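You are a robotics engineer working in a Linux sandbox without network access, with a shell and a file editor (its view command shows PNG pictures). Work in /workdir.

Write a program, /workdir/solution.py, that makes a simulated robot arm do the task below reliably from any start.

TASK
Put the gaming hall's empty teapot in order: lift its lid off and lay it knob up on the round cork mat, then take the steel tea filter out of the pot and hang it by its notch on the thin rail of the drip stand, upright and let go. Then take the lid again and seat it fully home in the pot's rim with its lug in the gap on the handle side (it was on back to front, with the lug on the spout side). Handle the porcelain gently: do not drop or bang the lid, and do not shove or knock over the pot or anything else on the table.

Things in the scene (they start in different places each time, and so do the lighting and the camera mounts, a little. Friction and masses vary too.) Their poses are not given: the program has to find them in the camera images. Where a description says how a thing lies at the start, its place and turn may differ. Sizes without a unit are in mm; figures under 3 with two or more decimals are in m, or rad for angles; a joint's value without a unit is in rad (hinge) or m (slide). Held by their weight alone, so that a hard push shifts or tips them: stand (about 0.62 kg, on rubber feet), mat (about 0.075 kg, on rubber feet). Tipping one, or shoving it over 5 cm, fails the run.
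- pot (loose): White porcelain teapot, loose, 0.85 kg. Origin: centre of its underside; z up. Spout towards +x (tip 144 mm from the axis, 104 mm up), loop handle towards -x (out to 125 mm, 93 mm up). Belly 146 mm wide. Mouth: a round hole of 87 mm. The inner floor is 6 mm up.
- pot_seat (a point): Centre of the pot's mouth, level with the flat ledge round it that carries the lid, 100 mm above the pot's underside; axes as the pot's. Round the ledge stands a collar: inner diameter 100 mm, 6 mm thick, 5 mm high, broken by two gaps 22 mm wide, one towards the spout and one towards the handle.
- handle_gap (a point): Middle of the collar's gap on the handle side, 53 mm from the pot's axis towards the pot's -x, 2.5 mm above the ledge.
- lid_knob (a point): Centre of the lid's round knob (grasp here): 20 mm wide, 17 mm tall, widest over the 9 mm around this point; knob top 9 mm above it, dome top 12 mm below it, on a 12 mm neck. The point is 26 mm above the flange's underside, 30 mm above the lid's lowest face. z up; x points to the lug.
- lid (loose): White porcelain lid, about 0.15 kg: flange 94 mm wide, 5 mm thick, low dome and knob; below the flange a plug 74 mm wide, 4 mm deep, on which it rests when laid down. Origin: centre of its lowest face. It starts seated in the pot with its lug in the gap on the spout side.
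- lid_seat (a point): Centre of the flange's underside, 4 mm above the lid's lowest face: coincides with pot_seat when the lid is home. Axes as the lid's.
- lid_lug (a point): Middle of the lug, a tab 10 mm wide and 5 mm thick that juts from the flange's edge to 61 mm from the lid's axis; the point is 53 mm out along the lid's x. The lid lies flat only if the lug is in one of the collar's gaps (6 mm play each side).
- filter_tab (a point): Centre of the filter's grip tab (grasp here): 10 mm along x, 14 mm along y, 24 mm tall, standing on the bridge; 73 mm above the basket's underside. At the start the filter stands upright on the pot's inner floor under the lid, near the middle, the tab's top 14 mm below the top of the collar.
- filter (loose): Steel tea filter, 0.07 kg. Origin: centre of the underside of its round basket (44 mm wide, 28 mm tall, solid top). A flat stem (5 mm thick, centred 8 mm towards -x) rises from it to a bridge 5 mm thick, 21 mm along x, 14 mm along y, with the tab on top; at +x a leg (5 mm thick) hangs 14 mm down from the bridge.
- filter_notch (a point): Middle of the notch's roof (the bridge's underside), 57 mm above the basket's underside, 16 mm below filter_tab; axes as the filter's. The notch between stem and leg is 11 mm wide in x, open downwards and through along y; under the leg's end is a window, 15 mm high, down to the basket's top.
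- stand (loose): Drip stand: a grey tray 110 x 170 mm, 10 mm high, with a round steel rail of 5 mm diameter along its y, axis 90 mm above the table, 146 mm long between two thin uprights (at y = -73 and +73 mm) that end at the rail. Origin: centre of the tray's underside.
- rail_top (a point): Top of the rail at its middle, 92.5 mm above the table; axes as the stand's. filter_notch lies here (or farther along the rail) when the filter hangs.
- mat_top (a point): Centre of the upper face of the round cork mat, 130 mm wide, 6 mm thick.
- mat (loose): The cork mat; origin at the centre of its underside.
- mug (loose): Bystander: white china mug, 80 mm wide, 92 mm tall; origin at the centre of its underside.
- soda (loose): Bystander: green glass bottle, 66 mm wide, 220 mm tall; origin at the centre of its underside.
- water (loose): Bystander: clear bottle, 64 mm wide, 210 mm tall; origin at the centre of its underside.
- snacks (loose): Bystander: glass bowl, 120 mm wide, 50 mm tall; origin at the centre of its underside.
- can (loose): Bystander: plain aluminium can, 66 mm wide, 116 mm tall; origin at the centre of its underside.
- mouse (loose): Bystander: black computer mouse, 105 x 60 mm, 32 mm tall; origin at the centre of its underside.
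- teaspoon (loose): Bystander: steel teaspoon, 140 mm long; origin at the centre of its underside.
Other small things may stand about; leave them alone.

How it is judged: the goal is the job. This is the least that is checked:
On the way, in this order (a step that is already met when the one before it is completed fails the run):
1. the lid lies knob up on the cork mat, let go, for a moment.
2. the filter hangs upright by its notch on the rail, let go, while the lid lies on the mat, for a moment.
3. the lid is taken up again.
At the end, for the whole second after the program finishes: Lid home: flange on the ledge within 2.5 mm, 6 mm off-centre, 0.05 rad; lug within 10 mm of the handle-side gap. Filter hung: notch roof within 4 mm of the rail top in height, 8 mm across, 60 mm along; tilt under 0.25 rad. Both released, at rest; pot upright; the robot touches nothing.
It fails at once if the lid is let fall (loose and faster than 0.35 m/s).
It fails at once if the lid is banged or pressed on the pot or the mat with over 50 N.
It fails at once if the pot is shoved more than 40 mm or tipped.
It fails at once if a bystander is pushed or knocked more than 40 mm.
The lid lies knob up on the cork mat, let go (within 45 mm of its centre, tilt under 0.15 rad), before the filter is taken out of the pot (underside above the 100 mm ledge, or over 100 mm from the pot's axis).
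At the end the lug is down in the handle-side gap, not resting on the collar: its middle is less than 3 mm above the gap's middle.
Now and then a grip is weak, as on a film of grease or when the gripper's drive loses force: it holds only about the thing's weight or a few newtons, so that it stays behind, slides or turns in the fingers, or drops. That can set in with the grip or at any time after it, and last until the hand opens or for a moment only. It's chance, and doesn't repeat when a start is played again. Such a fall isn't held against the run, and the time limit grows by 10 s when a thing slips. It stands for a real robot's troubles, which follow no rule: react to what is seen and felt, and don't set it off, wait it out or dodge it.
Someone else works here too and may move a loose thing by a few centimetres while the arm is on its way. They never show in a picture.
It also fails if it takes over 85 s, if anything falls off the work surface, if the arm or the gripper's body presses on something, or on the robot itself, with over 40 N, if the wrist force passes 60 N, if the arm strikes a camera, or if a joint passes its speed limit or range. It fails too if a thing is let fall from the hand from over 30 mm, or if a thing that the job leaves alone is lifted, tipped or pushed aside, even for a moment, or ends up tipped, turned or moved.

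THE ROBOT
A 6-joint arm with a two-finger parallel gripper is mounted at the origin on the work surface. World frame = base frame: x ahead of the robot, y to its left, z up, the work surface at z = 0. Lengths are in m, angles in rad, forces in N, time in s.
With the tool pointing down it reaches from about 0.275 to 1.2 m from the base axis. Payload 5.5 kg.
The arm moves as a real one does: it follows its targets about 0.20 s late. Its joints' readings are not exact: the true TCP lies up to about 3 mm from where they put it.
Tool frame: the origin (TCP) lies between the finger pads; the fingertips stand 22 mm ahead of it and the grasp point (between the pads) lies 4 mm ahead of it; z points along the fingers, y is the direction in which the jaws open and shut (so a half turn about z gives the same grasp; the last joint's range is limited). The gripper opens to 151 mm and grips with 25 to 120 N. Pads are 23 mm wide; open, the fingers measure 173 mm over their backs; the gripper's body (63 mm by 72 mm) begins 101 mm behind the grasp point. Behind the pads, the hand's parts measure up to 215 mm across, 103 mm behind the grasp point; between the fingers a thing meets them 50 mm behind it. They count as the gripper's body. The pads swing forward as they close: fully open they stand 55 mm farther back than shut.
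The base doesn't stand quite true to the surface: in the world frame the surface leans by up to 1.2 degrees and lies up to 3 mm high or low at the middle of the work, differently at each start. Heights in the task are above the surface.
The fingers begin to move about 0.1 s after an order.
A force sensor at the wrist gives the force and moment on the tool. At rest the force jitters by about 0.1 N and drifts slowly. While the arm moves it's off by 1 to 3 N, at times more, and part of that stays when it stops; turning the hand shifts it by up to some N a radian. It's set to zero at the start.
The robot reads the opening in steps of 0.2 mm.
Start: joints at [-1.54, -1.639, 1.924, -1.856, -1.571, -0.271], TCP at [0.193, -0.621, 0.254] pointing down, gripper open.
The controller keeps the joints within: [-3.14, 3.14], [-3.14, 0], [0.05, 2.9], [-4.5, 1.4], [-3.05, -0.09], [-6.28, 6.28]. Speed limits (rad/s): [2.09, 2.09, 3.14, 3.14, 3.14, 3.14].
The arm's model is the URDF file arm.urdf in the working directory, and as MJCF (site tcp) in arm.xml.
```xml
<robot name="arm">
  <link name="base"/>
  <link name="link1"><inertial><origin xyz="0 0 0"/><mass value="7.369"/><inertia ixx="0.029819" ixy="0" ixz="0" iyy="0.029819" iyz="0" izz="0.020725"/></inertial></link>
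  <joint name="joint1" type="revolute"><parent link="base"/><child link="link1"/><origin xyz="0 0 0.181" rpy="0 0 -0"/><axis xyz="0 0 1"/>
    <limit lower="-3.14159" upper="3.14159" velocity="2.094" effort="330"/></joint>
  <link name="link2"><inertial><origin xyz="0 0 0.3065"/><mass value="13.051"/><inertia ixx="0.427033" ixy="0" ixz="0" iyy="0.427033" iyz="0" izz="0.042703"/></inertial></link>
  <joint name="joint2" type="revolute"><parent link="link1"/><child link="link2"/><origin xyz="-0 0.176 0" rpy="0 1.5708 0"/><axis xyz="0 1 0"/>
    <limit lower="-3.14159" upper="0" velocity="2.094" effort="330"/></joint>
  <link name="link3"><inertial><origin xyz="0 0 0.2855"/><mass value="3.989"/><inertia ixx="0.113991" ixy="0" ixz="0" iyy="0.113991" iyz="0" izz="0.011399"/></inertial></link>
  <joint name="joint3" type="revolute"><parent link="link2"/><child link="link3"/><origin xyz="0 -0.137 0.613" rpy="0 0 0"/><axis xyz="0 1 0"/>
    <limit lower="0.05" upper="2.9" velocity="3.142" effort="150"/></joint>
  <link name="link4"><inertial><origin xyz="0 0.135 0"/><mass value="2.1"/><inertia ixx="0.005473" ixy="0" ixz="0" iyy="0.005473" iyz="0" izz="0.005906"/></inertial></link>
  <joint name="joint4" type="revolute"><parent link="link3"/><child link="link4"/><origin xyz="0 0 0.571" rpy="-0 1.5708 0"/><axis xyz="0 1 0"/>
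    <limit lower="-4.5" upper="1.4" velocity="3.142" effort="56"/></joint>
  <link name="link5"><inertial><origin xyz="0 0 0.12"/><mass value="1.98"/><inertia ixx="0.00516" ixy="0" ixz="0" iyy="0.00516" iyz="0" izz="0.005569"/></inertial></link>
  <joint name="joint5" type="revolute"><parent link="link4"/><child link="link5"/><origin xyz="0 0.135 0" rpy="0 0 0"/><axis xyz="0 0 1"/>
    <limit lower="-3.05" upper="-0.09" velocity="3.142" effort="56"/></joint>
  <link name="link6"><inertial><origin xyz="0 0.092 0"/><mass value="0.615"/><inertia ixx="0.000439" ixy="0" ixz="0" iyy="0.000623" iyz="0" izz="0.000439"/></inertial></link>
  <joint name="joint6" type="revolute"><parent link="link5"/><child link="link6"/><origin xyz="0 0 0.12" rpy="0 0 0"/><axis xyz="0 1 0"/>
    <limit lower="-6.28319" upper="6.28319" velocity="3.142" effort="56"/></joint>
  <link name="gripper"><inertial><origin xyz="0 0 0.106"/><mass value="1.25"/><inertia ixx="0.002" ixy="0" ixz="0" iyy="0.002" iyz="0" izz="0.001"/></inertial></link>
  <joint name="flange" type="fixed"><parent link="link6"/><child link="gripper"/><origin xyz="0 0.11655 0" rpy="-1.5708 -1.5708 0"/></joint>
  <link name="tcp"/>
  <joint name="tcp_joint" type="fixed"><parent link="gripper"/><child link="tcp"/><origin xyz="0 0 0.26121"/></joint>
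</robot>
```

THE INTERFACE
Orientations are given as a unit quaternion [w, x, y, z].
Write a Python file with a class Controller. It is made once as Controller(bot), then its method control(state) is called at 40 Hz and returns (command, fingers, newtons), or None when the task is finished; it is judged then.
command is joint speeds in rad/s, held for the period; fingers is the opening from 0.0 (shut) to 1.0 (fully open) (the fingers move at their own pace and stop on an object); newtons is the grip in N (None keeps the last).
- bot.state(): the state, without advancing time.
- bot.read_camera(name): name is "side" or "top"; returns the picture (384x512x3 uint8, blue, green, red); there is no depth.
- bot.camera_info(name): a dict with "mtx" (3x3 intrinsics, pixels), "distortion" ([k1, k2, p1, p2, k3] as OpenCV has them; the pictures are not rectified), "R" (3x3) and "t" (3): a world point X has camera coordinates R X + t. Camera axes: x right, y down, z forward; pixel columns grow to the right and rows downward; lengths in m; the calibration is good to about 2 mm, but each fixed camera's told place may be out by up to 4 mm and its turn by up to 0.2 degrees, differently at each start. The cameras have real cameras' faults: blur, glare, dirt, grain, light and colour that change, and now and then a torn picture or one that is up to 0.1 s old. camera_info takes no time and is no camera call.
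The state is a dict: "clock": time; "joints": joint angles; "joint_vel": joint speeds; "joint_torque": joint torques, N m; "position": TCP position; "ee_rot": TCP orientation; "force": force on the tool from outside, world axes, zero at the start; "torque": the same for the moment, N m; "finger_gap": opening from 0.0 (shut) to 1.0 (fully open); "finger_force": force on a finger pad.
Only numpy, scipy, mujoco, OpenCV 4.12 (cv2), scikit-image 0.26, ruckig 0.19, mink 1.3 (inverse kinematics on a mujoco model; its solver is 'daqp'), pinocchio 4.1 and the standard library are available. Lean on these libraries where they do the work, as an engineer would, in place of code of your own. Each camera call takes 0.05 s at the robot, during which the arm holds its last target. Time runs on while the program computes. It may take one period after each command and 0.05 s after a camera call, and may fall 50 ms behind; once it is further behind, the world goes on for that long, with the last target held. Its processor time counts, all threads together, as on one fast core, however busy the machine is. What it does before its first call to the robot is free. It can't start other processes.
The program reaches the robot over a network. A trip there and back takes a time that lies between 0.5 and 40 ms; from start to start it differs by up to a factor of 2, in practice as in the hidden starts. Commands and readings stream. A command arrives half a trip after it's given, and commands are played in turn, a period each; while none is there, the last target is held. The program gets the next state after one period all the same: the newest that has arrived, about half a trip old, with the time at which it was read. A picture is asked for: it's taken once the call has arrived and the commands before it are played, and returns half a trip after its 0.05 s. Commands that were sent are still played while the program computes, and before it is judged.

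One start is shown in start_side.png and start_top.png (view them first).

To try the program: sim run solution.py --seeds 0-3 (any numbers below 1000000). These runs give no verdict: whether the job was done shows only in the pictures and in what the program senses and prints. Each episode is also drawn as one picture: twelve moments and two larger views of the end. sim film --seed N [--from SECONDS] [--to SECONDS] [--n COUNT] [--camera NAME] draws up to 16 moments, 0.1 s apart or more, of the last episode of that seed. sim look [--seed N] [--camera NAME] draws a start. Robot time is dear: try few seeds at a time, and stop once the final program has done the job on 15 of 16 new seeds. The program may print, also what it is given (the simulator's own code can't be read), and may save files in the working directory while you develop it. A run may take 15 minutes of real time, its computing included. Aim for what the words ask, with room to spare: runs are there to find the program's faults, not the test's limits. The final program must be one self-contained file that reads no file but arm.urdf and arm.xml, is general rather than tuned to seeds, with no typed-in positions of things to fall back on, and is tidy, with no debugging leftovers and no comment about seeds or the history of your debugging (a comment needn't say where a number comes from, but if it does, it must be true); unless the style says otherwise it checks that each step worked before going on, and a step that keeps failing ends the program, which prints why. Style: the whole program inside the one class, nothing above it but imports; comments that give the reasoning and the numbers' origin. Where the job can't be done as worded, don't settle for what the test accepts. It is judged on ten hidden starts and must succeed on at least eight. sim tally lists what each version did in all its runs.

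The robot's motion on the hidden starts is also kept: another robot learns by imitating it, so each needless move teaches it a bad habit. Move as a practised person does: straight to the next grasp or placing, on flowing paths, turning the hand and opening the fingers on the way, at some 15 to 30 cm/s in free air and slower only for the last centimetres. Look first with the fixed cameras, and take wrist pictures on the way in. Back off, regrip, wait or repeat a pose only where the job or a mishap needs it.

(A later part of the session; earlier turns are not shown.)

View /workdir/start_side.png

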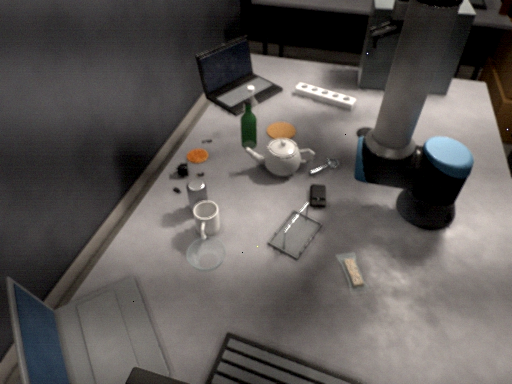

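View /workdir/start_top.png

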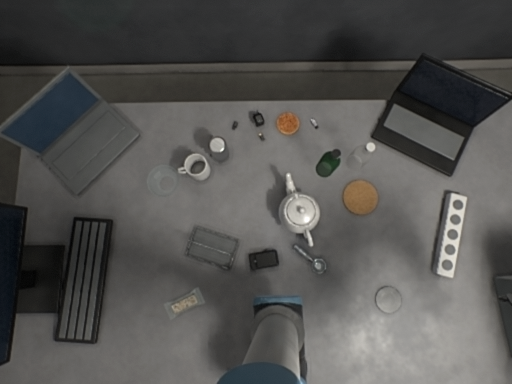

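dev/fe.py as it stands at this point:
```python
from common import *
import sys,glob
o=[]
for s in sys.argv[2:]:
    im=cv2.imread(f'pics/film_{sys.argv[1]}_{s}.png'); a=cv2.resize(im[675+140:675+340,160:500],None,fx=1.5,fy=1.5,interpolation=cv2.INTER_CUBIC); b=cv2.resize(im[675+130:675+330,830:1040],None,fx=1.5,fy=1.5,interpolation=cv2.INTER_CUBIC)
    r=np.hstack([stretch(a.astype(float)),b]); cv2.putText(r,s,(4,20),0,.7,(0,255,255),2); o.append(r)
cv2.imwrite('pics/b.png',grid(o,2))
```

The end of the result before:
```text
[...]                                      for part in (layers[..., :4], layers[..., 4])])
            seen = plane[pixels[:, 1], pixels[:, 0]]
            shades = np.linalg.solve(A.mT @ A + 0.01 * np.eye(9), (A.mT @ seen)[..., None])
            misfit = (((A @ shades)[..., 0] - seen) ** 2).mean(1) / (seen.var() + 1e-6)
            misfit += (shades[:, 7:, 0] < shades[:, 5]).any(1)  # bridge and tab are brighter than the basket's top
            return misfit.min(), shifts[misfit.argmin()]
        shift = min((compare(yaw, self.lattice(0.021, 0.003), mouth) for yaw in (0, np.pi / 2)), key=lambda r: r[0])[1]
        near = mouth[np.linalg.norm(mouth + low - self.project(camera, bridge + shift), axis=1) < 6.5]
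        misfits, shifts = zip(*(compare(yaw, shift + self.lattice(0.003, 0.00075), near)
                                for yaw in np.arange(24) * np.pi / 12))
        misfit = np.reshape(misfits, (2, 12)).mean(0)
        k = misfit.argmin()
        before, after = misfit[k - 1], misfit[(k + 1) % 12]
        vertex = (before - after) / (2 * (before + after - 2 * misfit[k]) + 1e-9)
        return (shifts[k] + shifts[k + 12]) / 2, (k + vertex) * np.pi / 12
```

```bash
cd /workdir && sim run solution.py --seeds 108-115 2>&1 | tail -80; ls pics | grep film | tail -20
```

```text
seed 108: ran (30.67 s, 0.74 s of it while the program computed)
  peaks (forces smoothed over 0.04 s; joint_speed as a share of its limit): {'wrist_N': 17.37, 'joint_speed': 0.84}; upsets: ['mat was moved 27 mm at 2.5 s']
  printed:
    Done: the filter hangs on the rail and the lid is home.
seed 109: ran (32.53 s, 0.72 s of it while the program computed)
  peaks (forces smoothed over 0.04 s; joint_speed as a share of its limit): {'wrist_N': 19.55, 'joint_speed': 0.83}
  printed:
    The grip on the tab is weak; taking hold anew.
    Done: the filter hangs on the rail and the lid is home.
seed 110: ran (33.8 s, 0.74 s of it while the program computed)
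  peaks (forces smoothed over 0.04 s; joint_speed as a share of its limit): {'wrist_N': 18.65, 'joint_speed': 0.67}
  printed:
    The grip on the knob is weak; taking hold anew.
    The grip on the tab is weak; taking hold anew.
    Done: the filter hangs on the rail and the lid is home.
seed 111: ran (31.44 s, 0.77 s of it while the program computed)
  peaks (forces smoothed over 0.04 s; joint_speed as a share of its limit): {'wrist_N': 17.91, 'joint_speed': 0.88}
  printed:
    Done: the filter hangs on the rail and the lid is home.
seed 112: ran (31.42 s, 0.79 s of it while the program computed)
  peaks (forces smoothed over 0.04 s; joint_speed as a share of its limit): {'wrist_N': 17.65, 'joint_speed': 0.83}
  printed:
    Done: the filter hangs on the rail and the lid is home.
seed 113: ran (32.74 s, 0.78 s of it while the program computed)
  peaks (forces smoothed over 0.04 s; joint_speed as a share of its limit): {'wrist_N': 16.17, 'joint_speed': 0.87}
  printed:
    Done: the filter hangs on the rail and the lid is home.
seed 114: ran (32.99 s, 0.78 s of it while the program computed)
  peaks (forces smoothed over 0.04 s; joint_speed as a share of its limit): {'wrist_N': 18.93, 'joint_speed': 0.88}
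  printed:
    The grip on the tab is weak; taking hold anew.
    Done: the filter hangs on the rail and the lid is home.
seed 115: ran (32.13 s, 0.78 s of it while the program computed)
  peaks (forces smoothed over 0.04 s; joint_speed as a share of its limit): {'wrist_N': 18.49, 'joint_speed': 0.66}
  printed:
    Done: the filter hangs on the rail and the lid is home.
seed 108 drawn, picture: /workdir/pics/film_66_108.png
seed 109 drawn, picture: /workdir/pics/film_66_109.png
seed 110 drawn, picture: /workdir/pics/film_66_110.png
seed 111 drawn, picture: /workdir/pics/film_66_111.png
seed 112 drawn, picture: /workdir/pics/film_66_112.png
seed 113 drawn, picture: /workdir/pics/film_66_113.png
seed 114 drawn, picture: /workdir/pics/film_66_114.png
seed 115 drawn, picture: /workdir/pics/film_66_115.png
8 run
film_49_0.png
film_49_1.png
film_49_8.png
film_57_100.png
film_57_101.png
film_57_102.png
film_57_103.png
film_57_104.png
film_57_105.png
film_57_106.png
film_57_107.png
film_58_104.png
film_66_108.png
film_66_109.png
film_66_110.png
film_66_111.png
film_66_112.png
film_66_113.png
film_66_114.png
film_66_115.png
```

```bash
cd /workdir && python dev/fe.py 66 108 109 110 111 112 113 114 115; sim tally | tail -4
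```

View /workdir/pics/b.png

View /workdir/pics/film_66_110.png

```text
version 7, dev/dbg.py: 8 runs, on seeds 0,2-3,6-10; peak wrist force 17 N, highest fall 100 mm, largest shift of a thing to be left alone 4 mm
version 8, dev/dbg.py: 3 runs, on seeds 0-1,8; peak wrist force 18 N, highest fall 0 mm, largest shift of a thing to be left alone 1 mm
version 9, solution.py as it stands: 16 runs, on seeds 100-115; peak wrist force 21 N, highest fall 0 mm, largest shift of a thing to be left alone 3 mm
version 10, dev/dbg.py: 1 runs, on seeds 104; peak wrist force 19 N, highest fall 0 mm, largest shift of a thing to be left alone 2 mm
```

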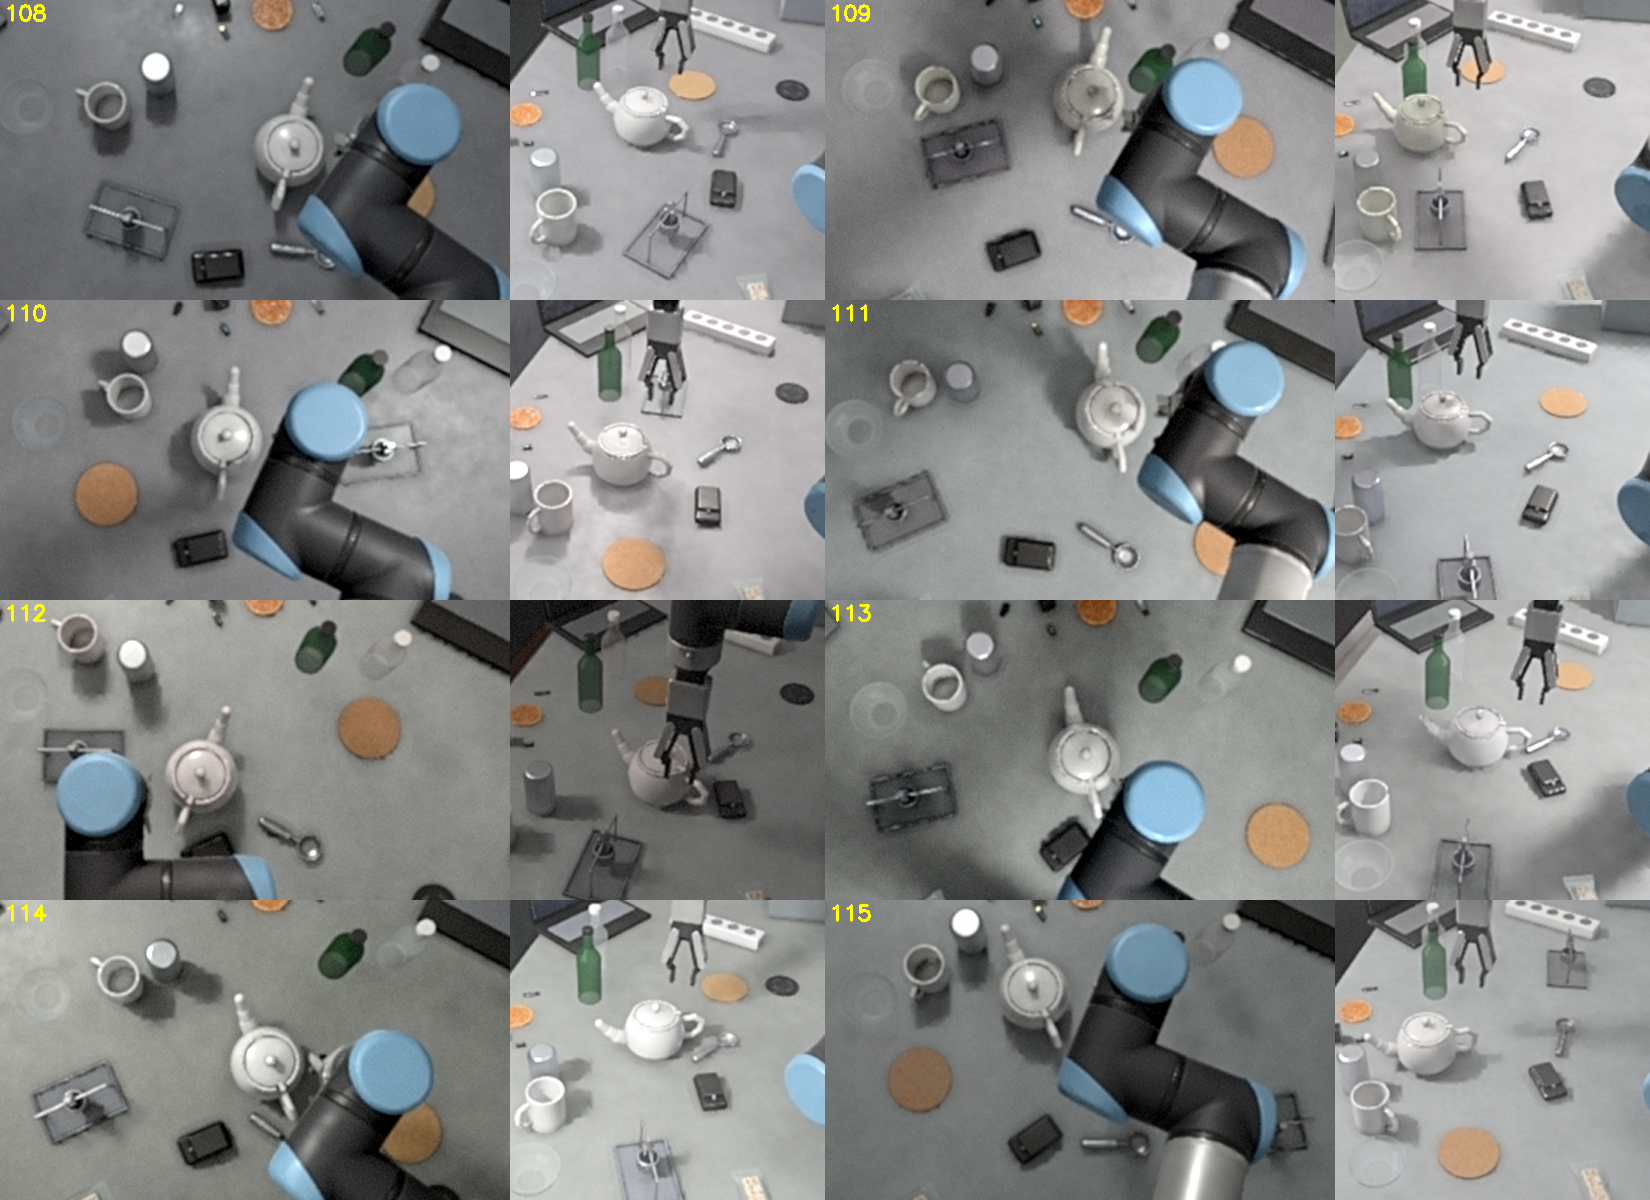

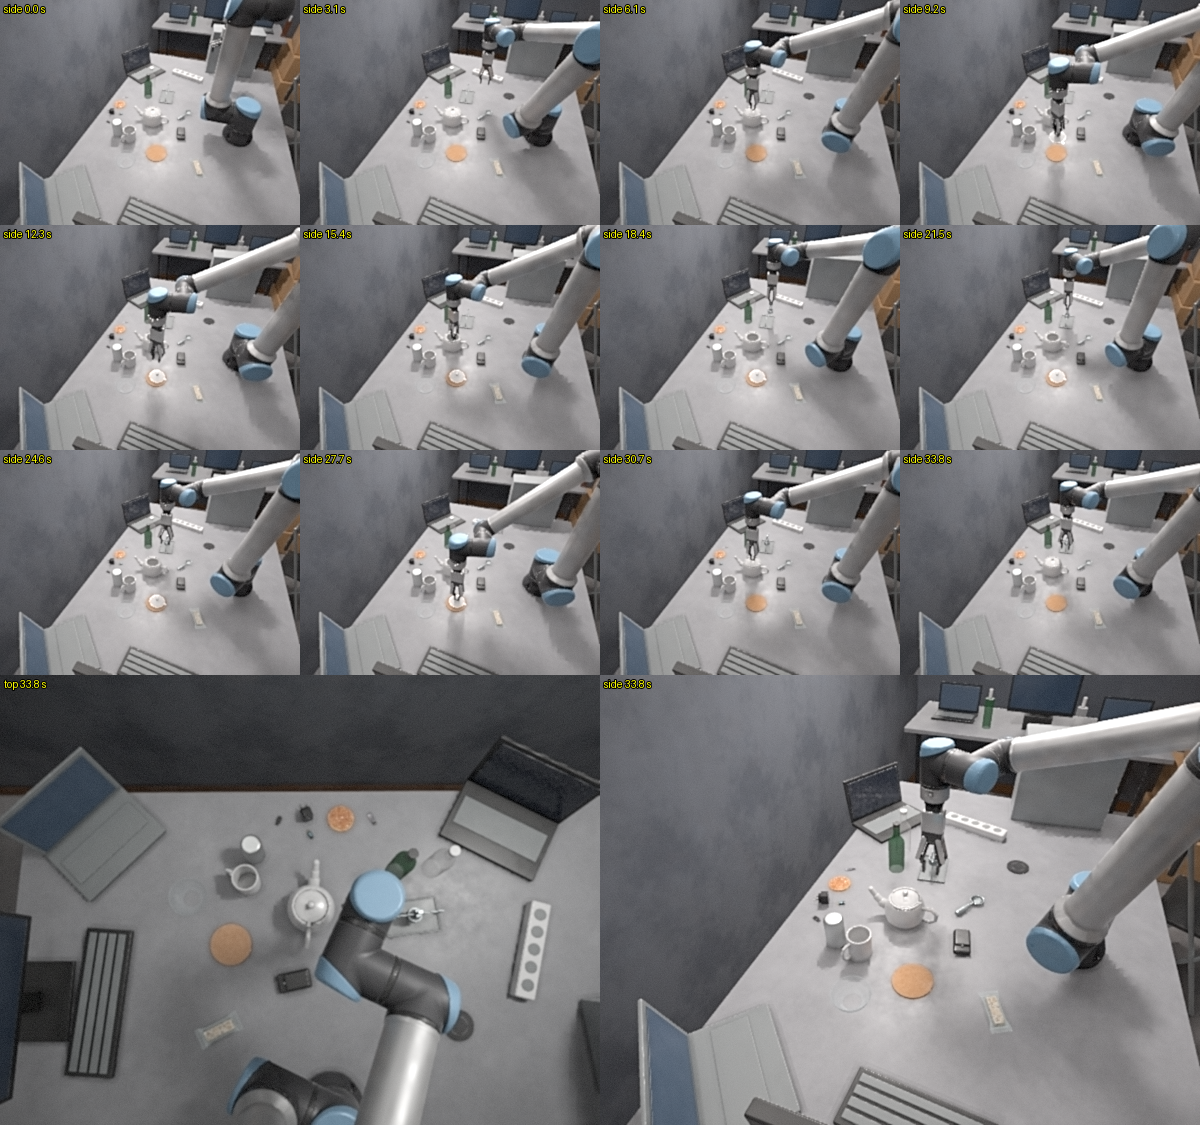

